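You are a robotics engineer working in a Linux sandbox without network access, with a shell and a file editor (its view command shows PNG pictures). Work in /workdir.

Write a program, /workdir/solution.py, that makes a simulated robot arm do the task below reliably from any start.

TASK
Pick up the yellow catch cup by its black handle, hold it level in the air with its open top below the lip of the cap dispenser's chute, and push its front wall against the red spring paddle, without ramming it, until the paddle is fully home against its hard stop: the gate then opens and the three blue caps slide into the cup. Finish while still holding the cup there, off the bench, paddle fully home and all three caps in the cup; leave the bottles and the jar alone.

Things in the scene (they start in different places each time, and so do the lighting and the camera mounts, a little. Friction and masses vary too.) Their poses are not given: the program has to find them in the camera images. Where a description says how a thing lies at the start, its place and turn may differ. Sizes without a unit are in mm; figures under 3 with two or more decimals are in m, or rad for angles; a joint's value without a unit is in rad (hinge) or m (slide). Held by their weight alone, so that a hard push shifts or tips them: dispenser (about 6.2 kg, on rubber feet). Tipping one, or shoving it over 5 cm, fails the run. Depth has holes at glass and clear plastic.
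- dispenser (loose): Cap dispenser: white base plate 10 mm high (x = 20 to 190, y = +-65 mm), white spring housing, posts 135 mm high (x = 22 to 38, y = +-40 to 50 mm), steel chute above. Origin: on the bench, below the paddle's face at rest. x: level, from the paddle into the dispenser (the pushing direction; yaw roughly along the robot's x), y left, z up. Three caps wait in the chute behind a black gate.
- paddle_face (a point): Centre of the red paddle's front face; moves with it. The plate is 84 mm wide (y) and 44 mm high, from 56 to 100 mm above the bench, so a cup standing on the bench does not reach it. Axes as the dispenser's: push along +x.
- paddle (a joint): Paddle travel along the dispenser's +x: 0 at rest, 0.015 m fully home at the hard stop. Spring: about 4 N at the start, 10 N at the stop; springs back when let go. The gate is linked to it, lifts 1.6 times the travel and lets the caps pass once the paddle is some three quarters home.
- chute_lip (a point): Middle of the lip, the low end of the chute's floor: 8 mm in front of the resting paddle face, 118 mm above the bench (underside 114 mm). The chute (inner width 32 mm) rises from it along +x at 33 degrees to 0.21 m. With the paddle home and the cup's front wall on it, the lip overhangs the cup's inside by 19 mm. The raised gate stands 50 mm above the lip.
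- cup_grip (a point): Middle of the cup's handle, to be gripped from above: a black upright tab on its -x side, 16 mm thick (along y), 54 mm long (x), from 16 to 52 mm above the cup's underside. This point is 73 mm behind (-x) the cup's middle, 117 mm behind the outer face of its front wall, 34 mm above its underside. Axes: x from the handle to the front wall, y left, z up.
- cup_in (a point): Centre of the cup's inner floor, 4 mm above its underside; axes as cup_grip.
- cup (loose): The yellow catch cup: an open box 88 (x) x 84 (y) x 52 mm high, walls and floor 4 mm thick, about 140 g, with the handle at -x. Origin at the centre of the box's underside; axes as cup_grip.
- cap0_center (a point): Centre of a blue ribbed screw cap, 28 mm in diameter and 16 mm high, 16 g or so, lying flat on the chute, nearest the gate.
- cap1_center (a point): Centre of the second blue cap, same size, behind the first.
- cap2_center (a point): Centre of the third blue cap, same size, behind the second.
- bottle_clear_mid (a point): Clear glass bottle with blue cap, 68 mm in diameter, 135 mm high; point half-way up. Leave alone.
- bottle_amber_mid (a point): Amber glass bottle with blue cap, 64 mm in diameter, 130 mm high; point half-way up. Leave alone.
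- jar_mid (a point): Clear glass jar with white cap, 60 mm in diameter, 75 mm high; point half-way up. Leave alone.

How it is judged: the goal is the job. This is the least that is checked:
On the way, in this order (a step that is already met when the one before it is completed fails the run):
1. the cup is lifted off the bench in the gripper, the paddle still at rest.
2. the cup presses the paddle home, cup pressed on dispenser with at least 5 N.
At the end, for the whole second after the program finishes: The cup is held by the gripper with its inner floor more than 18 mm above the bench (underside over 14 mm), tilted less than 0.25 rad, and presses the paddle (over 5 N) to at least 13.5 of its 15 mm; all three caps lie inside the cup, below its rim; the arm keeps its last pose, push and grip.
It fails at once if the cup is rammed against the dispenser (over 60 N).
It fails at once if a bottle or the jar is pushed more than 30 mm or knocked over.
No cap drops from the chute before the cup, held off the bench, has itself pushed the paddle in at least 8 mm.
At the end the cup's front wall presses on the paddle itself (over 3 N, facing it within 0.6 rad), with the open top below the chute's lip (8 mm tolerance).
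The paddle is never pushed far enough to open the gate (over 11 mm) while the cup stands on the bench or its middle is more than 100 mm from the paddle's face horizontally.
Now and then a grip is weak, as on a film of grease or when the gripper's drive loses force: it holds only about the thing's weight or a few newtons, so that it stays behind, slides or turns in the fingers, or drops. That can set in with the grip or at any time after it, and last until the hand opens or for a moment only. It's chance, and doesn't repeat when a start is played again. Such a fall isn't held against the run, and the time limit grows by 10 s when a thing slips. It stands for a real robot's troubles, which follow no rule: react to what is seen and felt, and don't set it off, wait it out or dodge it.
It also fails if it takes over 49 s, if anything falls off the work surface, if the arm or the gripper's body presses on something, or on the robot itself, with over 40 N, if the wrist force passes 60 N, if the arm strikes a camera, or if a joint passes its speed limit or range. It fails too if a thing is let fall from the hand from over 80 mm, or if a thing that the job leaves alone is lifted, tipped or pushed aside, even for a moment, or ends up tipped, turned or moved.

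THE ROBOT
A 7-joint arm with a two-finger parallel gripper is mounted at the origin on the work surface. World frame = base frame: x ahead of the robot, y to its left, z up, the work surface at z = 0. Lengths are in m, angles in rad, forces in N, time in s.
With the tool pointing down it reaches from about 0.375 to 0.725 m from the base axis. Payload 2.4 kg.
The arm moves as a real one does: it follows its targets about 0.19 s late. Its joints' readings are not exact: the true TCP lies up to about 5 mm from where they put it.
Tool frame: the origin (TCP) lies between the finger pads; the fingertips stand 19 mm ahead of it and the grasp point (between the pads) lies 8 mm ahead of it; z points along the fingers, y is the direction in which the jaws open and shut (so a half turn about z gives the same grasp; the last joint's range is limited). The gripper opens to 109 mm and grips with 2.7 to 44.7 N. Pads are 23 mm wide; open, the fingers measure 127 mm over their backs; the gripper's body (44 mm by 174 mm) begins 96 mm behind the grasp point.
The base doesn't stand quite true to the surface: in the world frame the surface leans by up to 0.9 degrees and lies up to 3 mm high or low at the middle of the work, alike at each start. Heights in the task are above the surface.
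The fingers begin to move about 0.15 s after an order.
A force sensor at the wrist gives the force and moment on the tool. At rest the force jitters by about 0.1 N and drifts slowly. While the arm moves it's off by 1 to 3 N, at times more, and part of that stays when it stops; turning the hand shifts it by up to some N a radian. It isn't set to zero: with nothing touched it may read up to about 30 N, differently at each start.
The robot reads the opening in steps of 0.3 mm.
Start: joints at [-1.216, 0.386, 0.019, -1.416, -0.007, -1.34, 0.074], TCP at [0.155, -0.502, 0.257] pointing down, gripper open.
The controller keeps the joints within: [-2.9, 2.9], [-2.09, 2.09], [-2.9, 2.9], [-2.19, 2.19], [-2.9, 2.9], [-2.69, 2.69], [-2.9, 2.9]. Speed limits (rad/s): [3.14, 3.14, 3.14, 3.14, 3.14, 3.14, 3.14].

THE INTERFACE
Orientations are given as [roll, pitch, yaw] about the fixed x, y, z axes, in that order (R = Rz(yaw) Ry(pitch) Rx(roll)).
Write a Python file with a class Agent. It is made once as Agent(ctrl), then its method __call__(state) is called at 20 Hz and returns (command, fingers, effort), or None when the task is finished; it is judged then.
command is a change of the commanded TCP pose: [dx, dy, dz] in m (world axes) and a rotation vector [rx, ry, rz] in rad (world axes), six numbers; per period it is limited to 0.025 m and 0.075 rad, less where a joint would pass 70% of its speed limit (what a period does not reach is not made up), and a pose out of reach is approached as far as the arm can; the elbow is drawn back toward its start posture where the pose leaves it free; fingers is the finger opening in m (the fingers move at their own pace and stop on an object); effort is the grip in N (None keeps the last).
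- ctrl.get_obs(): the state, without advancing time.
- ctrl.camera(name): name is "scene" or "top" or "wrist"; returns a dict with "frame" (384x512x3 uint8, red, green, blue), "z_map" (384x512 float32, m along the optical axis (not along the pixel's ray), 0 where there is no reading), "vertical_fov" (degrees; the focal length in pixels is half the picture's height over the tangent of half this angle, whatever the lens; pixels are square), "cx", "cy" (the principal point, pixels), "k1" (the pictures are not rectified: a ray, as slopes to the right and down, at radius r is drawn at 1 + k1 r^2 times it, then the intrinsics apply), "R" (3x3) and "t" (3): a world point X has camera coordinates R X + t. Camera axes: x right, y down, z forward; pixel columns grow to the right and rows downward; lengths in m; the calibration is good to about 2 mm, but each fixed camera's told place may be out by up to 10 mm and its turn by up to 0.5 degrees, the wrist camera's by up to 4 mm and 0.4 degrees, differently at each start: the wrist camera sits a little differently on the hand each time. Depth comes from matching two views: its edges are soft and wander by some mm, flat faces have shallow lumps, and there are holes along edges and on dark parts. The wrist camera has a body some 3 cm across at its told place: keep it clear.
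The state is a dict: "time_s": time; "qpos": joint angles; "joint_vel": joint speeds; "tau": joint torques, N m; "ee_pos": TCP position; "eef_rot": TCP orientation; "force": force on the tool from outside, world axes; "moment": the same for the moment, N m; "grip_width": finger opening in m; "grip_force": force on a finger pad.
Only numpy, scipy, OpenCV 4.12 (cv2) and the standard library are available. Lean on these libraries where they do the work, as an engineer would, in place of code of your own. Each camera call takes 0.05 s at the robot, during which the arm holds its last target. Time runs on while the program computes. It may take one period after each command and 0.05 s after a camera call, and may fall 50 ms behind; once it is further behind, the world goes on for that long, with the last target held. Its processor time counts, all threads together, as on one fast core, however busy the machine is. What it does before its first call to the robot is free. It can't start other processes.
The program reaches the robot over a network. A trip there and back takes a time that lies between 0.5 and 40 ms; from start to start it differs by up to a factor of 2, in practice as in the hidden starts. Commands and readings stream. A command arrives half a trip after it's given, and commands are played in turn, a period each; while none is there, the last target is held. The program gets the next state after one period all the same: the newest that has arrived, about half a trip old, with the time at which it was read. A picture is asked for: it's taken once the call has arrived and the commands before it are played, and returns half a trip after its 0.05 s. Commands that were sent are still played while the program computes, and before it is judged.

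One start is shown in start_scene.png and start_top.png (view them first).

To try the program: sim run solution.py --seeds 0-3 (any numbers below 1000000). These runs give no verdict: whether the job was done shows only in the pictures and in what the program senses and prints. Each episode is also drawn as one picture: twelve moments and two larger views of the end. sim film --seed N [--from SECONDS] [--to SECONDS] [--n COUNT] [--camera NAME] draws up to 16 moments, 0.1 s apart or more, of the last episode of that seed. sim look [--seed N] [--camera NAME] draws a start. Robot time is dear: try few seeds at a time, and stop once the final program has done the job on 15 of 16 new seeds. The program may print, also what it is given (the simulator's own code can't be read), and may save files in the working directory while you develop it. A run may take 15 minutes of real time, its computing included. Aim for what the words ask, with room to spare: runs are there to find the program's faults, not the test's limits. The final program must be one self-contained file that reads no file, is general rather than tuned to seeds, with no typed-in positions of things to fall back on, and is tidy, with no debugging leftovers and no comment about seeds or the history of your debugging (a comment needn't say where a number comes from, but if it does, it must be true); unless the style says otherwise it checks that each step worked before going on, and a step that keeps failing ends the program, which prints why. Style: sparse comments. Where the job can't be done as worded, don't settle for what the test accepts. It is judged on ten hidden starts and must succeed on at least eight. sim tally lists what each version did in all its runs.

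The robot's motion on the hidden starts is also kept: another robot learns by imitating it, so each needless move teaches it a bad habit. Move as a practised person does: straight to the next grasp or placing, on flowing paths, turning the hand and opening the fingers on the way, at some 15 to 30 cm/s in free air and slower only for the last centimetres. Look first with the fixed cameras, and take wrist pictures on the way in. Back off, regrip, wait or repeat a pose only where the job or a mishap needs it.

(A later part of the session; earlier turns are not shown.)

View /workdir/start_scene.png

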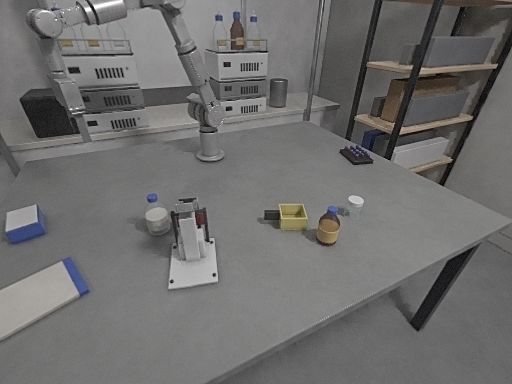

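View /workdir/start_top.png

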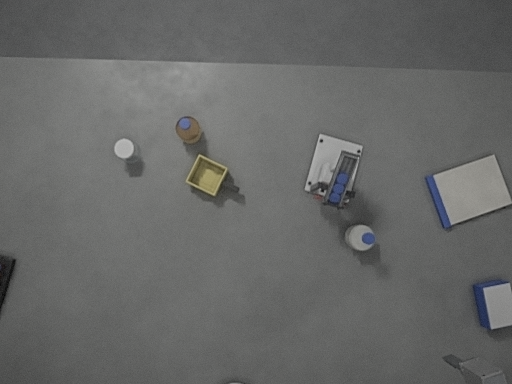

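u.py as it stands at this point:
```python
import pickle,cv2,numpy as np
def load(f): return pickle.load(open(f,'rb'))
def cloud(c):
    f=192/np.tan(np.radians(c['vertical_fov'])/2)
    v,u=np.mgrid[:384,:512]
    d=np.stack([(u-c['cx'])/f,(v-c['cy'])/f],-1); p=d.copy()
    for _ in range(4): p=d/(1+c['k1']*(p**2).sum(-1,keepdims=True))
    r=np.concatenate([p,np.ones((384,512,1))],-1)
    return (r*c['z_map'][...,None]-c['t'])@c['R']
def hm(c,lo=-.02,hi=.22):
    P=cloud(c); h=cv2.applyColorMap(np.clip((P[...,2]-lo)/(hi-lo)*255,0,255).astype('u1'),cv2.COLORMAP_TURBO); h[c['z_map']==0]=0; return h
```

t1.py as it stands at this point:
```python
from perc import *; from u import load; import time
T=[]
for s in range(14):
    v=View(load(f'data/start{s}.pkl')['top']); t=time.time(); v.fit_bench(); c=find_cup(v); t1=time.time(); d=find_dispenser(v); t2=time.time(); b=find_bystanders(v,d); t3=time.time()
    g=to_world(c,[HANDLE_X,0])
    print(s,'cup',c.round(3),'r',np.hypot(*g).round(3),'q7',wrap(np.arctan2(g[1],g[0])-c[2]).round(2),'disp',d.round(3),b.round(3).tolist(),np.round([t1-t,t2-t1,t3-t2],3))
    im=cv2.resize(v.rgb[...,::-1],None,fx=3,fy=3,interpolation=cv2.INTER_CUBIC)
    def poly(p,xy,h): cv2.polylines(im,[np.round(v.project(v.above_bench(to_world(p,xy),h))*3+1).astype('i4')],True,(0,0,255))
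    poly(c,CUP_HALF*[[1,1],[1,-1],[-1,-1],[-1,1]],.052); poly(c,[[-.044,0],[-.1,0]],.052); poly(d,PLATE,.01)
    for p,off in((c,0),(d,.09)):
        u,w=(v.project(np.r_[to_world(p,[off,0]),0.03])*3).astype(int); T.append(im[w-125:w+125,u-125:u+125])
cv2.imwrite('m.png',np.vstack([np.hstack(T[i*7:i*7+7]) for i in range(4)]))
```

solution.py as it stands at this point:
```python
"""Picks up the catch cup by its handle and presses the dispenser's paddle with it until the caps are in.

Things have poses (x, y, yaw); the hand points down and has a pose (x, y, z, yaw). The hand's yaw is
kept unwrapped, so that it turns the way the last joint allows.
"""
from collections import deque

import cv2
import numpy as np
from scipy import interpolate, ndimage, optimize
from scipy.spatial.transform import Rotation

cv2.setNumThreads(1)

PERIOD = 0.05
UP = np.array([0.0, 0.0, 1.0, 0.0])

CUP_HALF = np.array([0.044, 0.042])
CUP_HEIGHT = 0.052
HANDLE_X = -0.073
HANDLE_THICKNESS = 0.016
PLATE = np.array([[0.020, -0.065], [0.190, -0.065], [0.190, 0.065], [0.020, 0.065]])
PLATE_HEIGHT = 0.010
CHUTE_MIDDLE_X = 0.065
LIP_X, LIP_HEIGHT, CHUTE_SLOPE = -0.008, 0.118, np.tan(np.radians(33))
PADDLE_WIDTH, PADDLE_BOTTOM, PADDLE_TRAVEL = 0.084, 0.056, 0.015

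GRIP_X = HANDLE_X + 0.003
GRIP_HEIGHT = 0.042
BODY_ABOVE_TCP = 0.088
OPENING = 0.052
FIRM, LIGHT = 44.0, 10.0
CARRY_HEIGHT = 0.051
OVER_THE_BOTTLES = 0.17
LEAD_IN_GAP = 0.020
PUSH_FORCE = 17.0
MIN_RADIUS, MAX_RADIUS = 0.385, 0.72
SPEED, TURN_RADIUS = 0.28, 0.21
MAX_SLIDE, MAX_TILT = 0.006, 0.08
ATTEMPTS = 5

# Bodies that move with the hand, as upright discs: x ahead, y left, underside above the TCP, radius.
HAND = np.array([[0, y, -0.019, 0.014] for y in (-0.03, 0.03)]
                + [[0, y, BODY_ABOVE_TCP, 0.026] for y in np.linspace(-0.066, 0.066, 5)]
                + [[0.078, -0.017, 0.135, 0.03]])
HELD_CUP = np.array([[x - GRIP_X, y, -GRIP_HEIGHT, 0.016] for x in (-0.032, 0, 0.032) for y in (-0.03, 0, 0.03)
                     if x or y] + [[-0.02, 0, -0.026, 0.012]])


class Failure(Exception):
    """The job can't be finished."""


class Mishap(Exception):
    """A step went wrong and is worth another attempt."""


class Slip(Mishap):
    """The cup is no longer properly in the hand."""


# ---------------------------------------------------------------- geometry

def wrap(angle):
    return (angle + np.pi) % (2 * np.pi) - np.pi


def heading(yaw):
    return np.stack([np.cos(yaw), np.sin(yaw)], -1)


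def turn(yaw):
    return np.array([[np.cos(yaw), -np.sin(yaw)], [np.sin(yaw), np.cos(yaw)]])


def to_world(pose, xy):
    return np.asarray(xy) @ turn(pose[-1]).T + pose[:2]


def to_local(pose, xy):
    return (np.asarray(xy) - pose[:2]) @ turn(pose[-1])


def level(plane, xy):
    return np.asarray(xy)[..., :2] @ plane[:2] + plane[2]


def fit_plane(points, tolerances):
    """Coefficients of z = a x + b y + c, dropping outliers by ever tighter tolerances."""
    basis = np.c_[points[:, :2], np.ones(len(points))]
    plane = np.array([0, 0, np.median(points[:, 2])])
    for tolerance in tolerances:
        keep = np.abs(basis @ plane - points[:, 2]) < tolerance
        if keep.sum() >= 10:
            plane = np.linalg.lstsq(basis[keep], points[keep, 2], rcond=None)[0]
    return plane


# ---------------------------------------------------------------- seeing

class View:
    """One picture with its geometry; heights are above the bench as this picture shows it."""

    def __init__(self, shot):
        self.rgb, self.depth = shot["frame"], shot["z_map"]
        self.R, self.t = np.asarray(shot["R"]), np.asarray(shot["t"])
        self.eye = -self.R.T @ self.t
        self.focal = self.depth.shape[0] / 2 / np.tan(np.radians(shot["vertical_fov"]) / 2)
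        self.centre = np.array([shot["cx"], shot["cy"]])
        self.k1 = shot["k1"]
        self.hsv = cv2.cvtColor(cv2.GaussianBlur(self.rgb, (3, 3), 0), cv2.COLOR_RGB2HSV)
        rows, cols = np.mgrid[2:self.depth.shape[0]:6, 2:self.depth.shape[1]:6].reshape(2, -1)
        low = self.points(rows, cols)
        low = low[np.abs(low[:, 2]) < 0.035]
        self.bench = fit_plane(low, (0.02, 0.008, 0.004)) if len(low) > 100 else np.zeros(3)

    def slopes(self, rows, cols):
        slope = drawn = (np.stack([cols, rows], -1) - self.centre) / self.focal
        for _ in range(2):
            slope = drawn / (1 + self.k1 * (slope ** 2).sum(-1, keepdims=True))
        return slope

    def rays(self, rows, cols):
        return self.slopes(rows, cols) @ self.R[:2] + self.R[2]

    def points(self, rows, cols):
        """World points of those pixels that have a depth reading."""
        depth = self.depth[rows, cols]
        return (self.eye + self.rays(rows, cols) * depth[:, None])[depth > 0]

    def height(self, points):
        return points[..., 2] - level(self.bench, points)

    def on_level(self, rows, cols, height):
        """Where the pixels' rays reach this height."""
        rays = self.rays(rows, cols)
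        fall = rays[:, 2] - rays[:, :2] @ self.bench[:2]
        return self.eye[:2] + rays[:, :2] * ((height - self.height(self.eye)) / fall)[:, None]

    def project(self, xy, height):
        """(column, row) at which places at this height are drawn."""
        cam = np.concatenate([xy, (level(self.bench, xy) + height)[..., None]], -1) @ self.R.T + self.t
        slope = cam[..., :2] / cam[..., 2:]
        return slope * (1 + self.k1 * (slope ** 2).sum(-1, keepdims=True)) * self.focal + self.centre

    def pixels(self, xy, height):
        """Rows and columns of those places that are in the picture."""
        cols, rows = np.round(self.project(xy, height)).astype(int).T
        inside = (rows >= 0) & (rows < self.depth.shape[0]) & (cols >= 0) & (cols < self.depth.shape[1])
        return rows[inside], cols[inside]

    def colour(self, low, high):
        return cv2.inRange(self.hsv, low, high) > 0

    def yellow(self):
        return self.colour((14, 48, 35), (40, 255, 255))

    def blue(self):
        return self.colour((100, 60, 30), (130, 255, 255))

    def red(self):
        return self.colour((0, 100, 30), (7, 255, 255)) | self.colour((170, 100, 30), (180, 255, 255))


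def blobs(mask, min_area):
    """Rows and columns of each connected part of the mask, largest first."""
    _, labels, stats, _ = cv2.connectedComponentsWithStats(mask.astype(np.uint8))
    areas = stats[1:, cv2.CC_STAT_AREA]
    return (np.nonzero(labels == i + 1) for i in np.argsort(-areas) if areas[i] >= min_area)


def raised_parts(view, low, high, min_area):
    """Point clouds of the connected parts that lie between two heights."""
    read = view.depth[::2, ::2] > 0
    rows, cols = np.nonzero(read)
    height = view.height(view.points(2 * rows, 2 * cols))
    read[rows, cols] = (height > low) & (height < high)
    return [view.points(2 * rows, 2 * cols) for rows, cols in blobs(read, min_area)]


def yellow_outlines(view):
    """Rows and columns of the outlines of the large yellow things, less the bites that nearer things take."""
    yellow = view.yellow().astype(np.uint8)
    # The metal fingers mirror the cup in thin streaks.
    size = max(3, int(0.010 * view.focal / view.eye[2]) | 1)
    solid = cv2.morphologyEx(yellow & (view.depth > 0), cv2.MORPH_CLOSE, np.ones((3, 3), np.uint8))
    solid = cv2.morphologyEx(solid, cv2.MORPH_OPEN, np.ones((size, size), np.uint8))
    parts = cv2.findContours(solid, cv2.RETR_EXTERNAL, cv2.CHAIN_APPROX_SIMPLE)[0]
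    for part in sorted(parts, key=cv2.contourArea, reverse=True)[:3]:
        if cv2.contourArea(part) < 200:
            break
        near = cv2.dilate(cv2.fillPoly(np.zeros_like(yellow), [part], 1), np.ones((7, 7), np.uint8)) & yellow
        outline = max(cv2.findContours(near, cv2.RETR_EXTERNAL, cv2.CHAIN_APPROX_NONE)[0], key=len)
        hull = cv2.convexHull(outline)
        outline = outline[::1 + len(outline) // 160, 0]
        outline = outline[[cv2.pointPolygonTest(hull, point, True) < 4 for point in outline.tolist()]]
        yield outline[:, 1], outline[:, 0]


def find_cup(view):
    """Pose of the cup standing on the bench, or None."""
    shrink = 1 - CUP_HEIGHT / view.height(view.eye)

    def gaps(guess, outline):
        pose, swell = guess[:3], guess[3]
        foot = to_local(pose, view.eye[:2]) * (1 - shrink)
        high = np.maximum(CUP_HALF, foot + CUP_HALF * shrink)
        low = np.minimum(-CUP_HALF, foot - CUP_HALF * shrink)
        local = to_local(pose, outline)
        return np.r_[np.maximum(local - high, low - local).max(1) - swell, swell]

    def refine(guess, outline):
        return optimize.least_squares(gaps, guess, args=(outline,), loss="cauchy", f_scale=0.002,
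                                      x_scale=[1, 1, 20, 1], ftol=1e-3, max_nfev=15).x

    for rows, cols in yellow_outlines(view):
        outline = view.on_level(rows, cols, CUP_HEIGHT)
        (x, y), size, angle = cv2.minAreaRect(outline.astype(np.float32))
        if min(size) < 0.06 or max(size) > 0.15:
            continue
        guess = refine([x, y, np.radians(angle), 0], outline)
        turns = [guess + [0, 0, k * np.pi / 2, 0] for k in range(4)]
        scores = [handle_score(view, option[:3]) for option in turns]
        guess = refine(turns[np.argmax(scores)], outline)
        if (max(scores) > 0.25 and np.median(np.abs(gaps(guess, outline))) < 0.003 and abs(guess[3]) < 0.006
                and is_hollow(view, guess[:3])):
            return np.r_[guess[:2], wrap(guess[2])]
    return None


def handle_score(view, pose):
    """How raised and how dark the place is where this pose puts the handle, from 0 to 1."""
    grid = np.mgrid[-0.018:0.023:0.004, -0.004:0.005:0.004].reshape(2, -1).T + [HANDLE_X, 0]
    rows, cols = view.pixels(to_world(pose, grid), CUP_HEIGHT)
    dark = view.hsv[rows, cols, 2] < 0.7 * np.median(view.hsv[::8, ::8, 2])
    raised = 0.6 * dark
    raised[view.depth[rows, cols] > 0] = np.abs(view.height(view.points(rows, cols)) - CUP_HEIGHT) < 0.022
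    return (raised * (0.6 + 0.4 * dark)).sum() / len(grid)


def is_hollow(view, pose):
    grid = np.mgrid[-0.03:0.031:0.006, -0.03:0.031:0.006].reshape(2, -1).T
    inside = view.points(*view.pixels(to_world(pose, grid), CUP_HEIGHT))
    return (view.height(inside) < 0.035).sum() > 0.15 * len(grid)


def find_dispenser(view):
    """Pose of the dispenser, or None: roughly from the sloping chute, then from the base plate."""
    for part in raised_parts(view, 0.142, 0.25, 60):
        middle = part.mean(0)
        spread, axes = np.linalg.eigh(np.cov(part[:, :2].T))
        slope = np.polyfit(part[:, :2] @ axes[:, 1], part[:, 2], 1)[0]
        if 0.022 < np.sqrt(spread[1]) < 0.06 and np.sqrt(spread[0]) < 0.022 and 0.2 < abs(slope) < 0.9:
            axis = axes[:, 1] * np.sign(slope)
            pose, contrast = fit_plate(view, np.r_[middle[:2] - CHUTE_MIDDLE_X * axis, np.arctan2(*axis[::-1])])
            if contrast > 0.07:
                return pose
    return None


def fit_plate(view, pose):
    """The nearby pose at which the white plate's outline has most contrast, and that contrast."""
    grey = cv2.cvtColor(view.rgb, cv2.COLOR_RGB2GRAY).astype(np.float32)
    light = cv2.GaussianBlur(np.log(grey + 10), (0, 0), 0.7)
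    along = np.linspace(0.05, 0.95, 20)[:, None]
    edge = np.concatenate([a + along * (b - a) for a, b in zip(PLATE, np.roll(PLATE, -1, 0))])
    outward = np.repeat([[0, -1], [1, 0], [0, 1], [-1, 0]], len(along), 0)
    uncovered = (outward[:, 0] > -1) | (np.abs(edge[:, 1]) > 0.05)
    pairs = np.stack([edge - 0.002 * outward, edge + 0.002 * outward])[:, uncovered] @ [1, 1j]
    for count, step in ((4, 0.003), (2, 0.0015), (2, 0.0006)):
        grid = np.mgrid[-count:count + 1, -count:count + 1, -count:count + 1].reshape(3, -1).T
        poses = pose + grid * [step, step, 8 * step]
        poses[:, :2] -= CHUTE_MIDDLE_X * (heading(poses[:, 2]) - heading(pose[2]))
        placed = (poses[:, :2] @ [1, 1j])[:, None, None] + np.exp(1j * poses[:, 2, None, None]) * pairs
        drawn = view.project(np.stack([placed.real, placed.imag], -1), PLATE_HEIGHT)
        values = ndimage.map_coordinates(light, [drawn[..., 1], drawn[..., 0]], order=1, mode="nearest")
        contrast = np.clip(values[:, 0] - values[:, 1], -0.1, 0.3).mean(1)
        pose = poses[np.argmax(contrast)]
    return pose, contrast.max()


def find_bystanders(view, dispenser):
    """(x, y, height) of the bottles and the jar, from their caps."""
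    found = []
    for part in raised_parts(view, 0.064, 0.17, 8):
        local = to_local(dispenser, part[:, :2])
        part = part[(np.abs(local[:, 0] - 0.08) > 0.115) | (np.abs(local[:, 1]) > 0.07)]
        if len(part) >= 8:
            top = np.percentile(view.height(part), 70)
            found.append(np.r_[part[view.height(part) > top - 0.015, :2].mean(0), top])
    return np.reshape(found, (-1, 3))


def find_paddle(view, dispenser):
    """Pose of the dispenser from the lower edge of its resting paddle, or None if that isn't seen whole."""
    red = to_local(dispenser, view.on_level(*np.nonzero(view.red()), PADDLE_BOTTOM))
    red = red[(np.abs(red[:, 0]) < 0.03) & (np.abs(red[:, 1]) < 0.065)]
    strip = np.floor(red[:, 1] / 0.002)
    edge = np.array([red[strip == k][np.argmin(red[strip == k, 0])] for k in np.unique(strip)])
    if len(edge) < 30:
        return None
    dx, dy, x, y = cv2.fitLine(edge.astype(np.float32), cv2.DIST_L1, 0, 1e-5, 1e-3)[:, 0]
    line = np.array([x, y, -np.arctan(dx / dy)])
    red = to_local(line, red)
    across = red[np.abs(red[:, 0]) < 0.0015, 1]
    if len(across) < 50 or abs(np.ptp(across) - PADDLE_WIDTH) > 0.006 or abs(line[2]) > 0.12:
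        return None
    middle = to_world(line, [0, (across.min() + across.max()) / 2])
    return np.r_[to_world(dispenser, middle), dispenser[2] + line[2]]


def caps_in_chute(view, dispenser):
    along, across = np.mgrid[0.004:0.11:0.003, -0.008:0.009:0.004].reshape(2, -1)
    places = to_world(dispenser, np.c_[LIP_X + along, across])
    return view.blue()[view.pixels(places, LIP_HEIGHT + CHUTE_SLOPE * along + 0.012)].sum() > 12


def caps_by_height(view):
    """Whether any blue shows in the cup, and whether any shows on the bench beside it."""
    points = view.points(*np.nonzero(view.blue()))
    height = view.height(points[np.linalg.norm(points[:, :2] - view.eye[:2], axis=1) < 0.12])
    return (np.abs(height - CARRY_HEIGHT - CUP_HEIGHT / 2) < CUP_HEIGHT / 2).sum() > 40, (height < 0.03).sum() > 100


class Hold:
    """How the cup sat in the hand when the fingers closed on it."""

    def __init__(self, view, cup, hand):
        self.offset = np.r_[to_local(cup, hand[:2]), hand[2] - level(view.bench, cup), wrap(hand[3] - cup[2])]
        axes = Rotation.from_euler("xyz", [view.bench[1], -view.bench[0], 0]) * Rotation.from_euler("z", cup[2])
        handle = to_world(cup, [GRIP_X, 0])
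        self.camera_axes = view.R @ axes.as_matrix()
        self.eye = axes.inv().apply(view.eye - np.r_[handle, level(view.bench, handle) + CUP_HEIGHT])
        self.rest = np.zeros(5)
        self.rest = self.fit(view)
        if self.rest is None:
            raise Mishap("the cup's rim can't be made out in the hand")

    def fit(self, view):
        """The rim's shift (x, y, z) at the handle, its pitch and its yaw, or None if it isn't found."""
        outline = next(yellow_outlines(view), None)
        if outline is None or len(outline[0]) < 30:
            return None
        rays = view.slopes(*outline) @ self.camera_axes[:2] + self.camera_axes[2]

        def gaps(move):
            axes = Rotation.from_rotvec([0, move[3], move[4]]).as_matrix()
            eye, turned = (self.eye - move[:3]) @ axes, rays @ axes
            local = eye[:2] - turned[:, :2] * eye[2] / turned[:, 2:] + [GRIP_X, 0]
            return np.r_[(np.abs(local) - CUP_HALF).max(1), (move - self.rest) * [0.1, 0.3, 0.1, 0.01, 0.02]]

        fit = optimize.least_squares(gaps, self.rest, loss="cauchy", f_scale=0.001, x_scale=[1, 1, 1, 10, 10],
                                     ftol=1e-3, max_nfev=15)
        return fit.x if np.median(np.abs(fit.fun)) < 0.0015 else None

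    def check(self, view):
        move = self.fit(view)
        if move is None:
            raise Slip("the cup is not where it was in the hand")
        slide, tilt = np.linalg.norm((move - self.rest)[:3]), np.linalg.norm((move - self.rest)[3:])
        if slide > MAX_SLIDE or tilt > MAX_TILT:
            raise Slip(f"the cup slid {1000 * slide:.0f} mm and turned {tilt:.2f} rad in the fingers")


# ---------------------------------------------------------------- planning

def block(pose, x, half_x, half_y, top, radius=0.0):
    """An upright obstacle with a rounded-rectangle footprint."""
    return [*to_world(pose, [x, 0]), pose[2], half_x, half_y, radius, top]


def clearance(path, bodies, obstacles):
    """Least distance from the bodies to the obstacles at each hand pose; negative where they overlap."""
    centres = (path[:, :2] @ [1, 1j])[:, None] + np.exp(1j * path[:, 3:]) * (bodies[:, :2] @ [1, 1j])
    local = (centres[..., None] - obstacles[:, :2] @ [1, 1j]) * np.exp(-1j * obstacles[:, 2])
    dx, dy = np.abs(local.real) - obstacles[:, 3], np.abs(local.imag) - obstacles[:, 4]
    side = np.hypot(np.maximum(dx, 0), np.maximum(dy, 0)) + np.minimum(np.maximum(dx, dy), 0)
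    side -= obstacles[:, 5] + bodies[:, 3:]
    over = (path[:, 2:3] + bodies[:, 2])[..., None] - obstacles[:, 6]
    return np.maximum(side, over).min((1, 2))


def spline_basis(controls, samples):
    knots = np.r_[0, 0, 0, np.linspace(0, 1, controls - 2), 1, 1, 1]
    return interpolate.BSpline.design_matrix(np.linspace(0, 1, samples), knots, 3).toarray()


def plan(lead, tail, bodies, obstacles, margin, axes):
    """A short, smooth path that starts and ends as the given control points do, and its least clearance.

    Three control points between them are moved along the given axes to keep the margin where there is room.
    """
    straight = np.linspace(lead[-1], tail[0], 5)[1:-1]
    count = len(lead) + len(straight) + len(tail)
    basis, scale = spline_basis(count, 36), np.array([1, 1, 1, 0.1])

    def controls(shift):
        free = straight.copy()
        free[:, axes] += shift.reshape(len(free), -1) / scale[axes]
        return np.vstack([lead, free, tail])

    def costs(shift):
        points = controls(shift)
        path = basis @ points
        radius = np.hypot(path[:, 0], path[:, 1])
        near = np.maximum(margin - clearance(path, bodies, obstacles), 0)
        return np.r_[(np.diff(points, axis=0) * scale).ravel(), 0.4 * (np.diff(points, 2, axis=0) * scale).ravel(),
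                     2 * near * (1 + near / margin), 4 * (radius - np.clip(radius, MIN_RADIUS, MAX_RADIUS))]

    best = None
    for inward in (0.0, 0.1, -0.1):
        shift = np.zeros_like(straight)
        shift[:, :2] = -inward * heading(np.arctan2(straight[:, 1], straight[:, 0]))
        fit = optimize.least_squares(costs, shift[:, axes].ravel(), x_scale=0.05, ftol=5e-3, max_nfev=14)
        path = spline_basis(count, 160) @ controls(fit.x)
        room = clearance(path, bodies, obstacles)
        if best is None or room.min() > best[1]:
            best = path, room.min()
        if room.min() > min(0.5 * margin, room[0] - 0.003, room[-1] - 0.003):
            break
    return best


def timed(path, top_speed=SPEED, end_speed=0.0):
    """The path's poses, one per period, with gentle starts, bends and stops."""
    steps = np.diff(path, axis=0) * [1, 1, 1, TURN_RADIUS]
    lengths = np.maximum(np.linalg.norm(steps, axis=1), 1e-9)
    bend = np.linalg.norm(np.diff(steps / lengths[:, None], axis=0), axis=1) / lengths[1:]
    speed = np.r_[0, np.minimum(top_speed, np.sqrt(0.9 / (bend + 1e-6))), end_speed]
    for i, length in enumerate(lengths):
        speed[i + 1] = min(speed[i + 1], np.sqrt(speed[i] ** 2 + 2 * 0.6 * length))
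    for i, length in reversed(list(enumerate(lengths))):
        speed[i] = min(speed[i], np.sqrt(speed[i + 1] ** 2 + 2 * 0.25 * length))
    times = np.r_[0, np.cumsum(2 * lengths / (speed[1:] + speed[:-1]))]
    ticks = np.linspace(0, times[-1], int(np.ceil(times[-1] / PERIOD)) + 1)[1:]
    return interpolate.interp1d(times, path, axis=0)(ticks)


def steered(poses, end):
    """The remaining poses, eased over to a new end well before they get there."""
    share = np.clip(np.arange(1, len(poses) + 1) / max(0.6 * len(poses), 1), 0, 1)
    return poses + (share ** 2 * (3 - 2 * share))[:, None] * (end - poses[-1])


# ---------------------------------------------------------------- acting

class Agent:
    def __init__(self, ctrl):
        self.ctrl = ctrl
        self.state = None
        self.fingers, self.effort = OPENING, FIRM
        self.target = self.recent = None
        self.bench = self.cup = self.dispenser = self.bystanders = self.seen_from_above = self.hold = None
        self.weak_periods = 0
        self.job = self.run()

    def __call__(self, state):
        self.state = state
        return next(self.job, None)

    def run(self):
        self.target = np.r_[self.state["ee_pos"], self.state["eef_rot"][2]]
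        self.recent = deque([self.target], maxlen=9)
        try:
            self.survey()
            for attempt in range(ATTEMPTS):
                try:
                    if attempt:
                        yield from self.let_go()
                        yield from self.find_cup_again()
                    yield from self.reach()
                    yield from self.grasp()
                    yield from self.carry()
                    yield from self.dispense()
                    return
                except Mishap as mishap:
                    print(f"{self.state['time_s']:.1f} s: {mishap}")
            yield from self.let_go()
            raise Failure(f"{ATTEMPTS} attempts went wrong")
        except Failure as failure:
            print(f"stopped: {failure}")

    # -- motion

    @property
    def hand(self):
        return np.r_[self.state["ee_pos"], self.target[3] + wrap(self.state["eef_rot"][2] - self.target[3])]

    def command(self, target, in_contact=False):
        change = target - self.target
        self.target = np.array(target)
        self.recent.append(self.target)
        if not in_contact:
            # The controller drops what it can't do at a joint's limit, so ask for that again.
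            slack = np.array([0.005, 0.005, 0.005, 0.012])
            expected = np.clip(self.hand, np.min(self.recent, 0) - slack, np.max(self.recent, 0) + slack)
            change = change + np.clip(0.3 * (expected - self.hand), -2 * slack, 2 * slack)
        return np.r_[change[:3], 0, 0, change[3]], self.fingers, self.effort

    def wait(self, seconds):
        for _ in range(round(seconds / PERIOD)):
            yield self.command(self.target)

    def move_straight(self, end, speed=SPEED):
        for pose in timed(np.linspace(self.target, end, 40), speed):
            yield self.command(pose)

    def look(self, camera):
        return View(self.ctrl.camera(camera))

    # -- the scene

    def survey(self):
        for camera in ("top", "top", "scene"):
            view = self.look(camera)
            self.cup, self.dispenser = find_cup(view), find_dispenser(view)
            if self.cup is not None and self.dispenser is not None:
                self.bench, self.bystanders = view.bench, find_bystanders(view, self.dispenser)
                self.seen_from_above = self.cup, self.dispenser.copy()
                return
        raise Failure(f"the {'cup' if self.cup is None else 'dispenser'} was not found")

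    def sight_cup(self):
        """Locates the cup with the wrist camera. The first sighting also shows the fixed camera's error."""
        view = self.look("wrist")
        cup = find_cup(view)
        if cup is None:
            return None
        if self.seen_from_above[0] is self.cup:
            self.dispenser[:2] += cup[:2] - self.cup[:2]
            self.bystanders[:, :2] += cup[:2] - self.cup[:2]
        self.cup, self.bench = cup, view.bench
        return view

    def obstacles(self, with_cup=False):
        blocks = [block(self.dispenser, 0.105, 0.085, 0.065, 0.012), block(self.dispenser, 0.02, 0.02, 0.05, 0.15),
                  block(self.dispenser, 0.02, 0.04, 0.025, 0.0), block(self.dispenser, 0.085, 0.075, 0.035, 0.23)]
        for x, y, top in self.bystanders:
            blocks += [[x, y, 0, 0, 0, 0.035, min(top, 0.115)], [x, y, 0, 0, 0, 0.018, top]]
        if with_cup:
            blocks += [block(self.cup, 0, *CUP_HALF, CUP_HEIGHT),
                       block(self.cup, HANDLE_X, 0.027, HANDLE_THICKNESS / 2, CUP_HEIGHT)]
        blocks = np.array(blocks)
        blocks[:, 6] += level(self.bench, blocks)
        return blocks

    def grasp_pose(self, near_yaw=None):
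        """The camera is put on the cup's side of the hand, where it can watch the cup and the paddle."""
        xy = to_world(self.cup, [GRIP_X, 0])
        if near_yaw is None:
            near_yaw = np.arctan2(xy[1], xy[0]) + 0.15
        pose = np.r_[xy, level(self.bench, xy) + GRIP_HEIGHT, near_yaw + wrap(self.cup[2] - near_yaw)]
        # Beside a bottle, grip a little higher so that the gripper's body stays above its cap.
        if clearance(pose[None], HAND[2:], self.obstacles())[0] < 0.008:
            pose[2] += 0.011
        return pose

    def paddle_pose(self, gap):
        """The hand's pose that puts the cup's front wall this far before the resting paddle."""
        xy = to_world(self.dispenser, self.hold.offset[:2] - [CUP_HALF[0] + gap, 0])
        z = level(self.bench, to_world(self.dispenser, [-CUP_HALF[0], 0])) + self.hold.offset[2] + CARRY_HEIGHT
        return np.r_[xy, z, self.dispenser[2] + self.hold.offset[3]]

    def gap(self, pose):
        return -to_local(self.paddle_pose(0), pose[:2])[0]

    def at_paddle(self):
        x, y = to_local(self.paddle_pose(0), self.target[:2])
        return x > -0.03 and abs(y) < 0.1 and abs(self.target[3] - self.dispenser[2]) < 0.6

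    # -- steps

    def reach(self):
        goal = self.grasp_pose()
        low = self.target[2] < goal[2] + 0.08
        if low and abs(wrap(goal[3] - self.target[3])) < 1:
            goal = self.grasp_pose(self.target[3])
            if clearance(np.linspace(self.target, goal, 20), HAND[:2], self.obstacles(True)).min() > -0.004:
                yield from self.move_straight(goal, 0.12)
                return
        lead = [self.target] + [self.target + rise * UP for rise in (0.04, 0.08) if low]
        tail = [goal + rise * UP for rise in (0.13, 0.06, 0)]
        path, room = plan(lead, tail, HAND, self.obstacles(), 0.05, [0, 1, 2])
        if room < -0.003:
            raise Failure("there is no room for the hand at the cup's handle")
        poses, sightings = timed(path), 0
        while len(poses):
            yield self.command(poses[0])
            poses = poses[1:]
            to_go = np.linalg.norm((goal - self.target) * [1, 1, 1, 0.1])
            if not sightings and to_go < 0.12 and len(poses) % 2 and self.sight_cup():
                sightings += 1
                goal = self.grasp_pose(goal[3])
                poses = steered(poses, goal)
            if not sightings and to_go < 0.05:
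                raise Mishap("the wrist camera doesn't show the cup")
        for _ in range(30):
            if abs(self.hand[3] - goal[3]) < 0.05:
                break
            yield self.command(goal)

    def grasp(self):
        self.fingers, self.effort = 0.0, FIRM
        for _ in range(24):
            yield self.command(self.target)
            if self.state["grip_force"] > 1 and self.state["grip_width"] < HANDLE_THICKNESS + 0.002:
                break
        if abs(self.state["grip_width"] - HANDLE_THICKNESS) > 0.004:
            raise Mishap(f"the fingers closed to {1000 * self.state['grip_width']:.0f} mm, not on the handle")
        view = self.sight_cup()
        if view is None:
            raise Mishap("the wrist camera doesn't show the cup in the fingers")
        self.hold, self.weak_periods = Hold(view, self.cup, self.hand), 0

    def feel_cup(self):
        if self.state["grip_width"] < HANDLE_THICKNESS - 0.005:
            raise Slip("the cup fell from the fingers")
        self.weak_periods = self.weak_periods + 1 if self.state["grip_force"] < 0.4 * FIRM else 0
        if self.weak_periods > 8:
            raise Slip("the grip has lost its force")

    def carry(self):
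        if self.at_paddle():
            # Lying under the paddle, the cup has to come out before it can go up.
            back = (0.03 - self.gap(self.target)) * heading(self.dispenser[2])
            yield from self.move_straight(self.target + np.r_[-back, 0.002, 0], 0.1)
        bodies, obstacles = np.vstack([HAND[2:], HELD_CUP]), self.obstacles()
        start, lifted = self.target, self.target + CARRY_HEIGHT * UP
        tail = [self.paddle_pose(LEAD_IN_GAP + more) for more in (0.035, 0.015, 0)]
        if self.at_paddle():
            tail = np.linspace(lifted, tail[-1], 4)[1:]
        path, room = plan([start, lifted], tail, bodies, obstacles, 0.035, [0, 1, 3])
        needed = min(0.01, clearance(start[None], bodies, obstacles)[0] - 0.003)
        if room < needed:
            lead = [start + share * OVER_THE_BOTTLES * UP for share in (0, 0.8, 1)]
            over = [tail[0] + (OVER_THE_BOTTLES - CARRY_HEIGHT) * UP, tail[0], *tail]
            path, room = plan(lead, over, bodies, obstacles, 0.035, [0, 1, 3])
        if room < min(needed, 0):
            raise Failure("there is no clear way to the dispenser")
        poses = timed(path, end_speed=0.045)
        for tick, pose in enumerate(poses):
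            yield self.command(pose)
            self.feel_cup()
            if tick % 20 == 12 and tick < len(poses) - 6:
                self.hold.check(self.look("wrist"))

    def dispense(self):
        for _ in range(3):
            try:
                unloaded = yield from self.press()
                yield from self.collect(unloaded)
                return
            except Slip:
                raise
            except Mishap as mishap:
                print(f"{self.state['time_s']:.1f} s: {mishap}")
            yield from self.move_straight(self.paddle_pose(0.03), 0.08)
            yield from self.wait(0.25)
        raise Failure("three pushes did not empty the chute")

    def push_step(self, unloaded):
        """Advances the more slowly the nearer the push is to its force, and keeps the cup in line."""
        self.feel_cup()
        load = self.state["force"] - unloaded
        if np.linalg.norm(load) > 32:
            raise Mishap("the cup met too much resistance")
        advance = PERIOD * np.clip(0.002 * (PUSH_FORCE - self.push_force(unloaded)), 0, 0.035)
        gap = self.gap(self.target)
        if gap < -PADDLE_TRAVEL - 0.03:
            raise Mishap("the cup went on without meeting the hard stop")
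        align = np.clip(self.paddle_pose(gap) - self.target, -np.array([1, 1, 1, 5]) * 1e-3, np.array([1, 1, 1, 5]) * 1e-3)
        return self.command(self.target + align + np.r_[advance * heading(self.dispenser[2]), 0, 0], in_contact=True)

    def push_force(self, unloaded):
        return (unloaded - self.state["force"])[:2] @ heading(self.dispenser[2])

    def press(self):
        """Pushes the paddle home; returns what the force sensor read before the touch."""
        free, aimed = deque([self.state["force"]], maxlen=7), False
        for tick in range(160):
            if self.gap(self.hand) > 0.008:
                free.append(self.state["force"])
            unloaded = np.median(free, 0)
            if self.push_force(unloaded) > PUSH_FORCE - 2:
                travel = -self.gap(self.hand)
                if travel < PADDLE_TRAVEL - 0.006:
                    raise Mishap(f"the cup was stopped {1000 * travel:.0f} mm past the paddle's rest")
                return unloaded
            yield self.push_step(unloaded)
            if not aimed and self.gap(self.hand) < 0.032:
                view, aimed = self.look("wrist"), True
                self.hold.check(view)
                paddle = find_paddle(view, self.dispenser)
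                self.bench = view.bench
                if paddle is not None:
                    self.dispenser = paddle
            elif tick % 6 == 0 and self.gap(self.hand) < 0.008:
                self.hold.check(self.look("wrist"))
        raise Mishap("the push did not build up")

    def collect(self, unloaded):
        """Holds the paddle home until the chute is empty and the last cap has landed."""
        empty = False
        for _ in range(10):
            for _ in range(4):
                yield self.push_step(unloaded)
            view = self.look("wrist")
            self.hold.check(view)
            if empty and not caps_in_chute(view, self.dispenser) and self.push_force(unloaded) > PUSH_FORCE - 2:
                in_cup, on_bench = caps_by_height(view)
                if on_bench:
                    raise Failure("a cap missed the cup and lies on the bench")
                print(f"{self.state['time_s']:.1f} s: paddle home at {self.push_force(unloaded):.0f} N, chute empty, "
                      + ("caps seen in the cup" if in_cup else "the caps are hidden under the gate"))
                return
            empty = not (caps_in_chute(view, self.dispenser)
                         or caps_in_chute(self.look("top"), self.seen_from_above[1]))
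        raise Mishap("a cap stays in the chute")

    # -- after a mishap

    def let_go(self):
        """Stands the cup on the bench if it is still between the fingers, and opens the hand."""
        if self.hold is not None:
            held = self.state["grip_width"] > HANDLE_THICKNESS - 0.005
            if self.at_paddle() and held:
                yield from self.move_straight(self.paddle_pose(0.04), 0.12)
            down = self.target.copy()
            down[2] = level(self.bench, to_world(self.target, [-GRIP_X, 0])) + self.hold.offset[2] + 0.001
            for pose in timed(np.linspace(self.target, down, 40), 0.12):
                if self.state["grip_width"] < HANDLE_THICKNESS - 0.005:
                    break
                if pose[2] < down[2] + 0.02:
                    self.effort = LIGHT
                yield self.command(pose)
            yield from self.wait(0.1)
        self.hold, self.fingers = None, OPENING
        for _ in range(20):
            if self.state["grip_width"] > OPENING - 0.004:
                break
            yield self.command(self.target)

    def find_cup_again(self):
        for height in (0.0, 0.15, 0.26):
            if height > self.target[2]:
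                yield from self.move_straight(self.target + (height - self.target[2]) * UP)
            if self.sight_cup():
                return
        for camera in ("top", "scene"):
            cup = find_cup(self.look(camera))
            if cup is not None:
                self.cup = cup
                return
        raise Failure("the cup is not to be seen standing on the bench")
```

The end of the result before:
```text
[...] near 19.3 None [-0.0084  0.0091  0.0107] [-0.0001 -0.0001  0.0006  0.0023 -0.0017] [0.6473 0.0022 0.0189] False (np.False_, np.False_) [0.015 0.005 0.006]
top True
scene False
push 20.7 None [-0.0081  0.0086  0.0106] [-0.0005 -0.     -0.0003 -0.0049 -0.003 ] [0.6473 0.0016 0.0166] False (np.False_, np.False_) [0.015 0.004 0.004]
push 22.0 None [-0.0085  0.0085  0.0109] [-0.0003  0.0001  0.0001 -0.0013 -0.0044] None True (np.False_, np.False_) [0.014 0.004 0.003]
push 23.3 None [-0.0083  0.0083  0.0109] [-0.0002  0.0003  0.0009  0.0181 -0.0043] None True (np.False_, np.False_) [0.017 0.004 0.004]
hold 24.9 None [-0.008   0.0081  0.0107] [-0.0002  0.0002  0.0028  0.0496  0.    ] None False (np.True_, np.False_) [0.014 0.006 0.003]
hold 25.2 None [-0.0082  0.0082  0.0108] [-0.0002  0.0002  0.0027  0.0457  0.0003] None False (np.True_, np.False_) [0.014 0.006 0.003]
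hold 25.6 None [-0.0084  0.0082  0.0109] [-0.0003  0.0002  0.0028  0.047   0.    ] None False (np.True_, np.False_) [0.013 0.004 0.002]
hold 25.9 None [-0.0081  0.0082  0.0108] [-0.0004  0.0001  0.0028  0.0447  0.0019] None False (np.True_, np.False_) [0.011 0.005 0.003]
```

```bash
cd /workdir; python3 - <<'E'
s=open('solution.py').read()
s=s.replace('''        for camera in ("top", "top", "scene"):
            view = self.look(camera)
''','''        for _ in range(4):
            view = self.look("top")
''')
s=s.replace('''        for camera in ("top", "scene"):
            cup = find_cup(self.look(camera))
            if cup is not None:
                self.cup = cup
                return
        raise Failure("the cup is not to be seen standing on the bench")''','''        self.cup = find_cup(self.look("top"))
        if self.cup is None:
            raise Failure("the cup is not to be seen standing on the bench")''')
s=s.replace('''                  block(self.dispenser, 0.02, 0.04, 0.025, 0.0), block''','''                  block''')
s=s.replace('''        align = np.clip(self.paddle_pose(gap) - self.target, -np.array([1, 1, 1, 5]) * 1e-3, np.array([1, 1, 1, 5]) * 1e-3)
''','''        align = np.clip(self.paddle_pose(gap) - self.target, -ALIGN_STEP, ALIGN_STEP)
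''').replace("PUSH_FORCE = 17.0\n","PUSH_FORCE = 17.0\nALIGN_STEP = np.array([0.001, 0.001, 0.001, 0.005])\n")
s=s.replace("MAX_SLIDE, MAX_TILT = 0.006, 0.08","MAX_SLIDE, MAX_TILT = 0.007, 0.11")
s=s.replace("def block(pose, x, half_x, half_y, top, radius=0.0):","def block(pose, x, half_x, half_y, top):").replace('''An upright obstacle with a rounded-rectangle footprint."""
    return [*to_world(pose, [x, 0]), pose[2], half_x, half_y, radius, top]''','''An upright box as an obstacle: x, y, yaw, half sizes, corner radius, top."""
    return [*to_world(pose, [x, 0]), pose[2], half_x, half_y, 0, top]''')
open('solution.py','w').write(s)
E
cat > t3.py <<'E'
from solution import *; import solution as S; from u import load; import time,types
np.set_printoptions(linewidth=200,suppress=True,precision=3)
T=[]
for s in range(14):
    D=load(f'data/start{s}.pkl'); a=Agent(types.SimpleNamespace(camera=lambda n:D[n])); a.state=D['st']
    a.target=np.r_[a.state['ee_pos'],a.state['eef_rot'][2]]; a.survey(); P=[]
    def cmd(t,in_contact=False):
        a.target=np.array(t); P.append(a.target); a.state=dict(ee_pos=t[:3],eef_rot=[0,0,t[3]],grip_width=.016,grip_force=44)
    a.command=cmd; a.sight_cup=lambda:True; a.look=lambda n:None
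    t=time.time(); list(a.reach()); t1=time.time(); A=np.array(P); P.clear()
    a.hold=types.SimpleNamespace(offset=np.array([GRIP_X,0,a.target[2]-level(a.bench,a.cup),0]),check=lambda v:None)
    list(a.carry()); t2=time.time(); B=np.array(P); ob=a.obstacles(); bodies=np.vstack([HAND[2:],HELD_CUP])
    print(s,'T',len(A)/20,len(B)/20,'cpu',round(t1-t,2),round(t2-t1,2),'clr',clearance(A,HAND,ob).min().round(3),clearance(A,HAND,a.obstacles(1)).min().round(3),clearance(B,bodies,ob).min().round(3),'r',np.hypot(*A[:,:2].T).min().round(3),np.hypot(*B[:,:2].T).min().round(3),'z',A[:,2].max().round(3),B[:,2].max().round(3), 'w',np.abs(np.diff(A[:,3])).max().round(3),np.abs(np.diff(B[:,3])).max().round(3))
    im=np.full((330,450,3),255,'u1'); px=lambda p:np.round(np.stack([200-np.array(p)[...,1]*480,430-np.array(p)[...,0]*480],-1)).astype('i4')
    for o in ob:
        if o[5]: cv2.circle(im,px(o[:2]).tolist(),int(o[5]*480),(0,0,0))
        else: cv2.polylines(im,[px(to_world(o[:3],o[3:5]*[[1,1],[1,-1],[-1,-1],[-1,1]]))],True,(0,0,0))
    for p in A: cv2.circle(im,px(p[:2]).tolist(),1,(255,0,0))
    for p in B: cv2.circle(im,px(p[:2]).tolist(),1,(0,0,255))
    for p in list(B[::8])+[B[-1]]: cv2.polylines(im,[px(to_world(p,CUP_HALF*[[1,1],[1,-1],[-1,-1],[-1,1]]+[.07,0]))],True,(0,170,200))
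    cv2.polylines(im,[np.c_[px(A[:,:2])[:,0],329-A[:,2]*300].astype('i4')],False,(0,150,0))
    T.append(im)
T+=[T[0]*0]*2
cv2.imwrite('m.png',np.vstack([np.hstack(T[i*4:i*4+4]) for i in range(4)]))
E
OMP_NUM_THREADS=1 python3 t3.py
```

View /workdir/m.png

```text
0 T 4.5 2.7 cpu 0.02 0.01 clr 0.069 0.008 0.016 r 0.382 0.465 z 0.256 0.102 w 0.016 0.004
1 T 3.85 1.65 cpu 0.01 0.01 clr 0.069 0.008 0.016 r 0.392 0.46 z 0.256 0.095 w 0.034 0.052
2 T 4.35 2.05 cpu 0.01 0.01 clr 0.101 0.008 0.016 r 0.384 0.478 z 0.256 0.105 w 0.027 0.032
3 T 4.65 2.45 cpu 0.01 0.02 clr 0.06 0.008 0.016 r 0.424 0.51 z 0.256 0.102 w 0.046 0.049
4 T 4.65 2.75 cpu 0.01 0.01 clr 0.107 0.008 0.016 r 0.411 0.515 z 0.256 0.084 w 0.045 0.062
5 T 4.25 2.0 cpu 0.01 0.01 clr 0.07 0.008 0.016 r 0.387 0.49 z 0.256 0.094 w 0.041 0.066
6 T 4.4 2.7 cpu 0.01 0.01 clr 0.034 0.008 0.016 r 0.411 0.417 z 0.256 0.095 w 0.005 0.041
7 T 5.25 3.1 cpu 0.01 0.01 clr 0.114 0.008 0.016 r 0.385 0.478 z 0.256 0.093 w 0.053 0.065
8 T 4.8 2.35 cpu 0.01 0.01 clr 0.135 0.008 0.016 r 0.382 0.44 z 0.256 0.104 w 0.039 0.049
9 T 3.95 2.45 cpu 0.01 0.01 clr 0.139 0.008 0.016 r 0.383 0.437 z 0.256 0.099 w 0.007 0.034
10 T 4.95 3.0 cpu 0.01 0.01 clr 0.061 0.008 0.016 r 0.385 0.504 z 0.256 0.094 w 0.039 0.046
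11 T 4.2 2.3 cpu 0.01 0.01 clr 0.08 0.008 0.016 r 0.382 0.378 z 0.256 0.102 w 0.001 0.021
12 T 4.05 2.1 cpu 0.01 0.01 clr 0.121 0.008 0.016 r 0.383 0.391 z 0.256 0.098 w 0.018 0.006
13 T 4.4 2.4 cpu 0.01 0.01 clr 0.026 0.008 0.016 r 0.385 0.49 z 0.256 0.103 w 0.019 0.009
```

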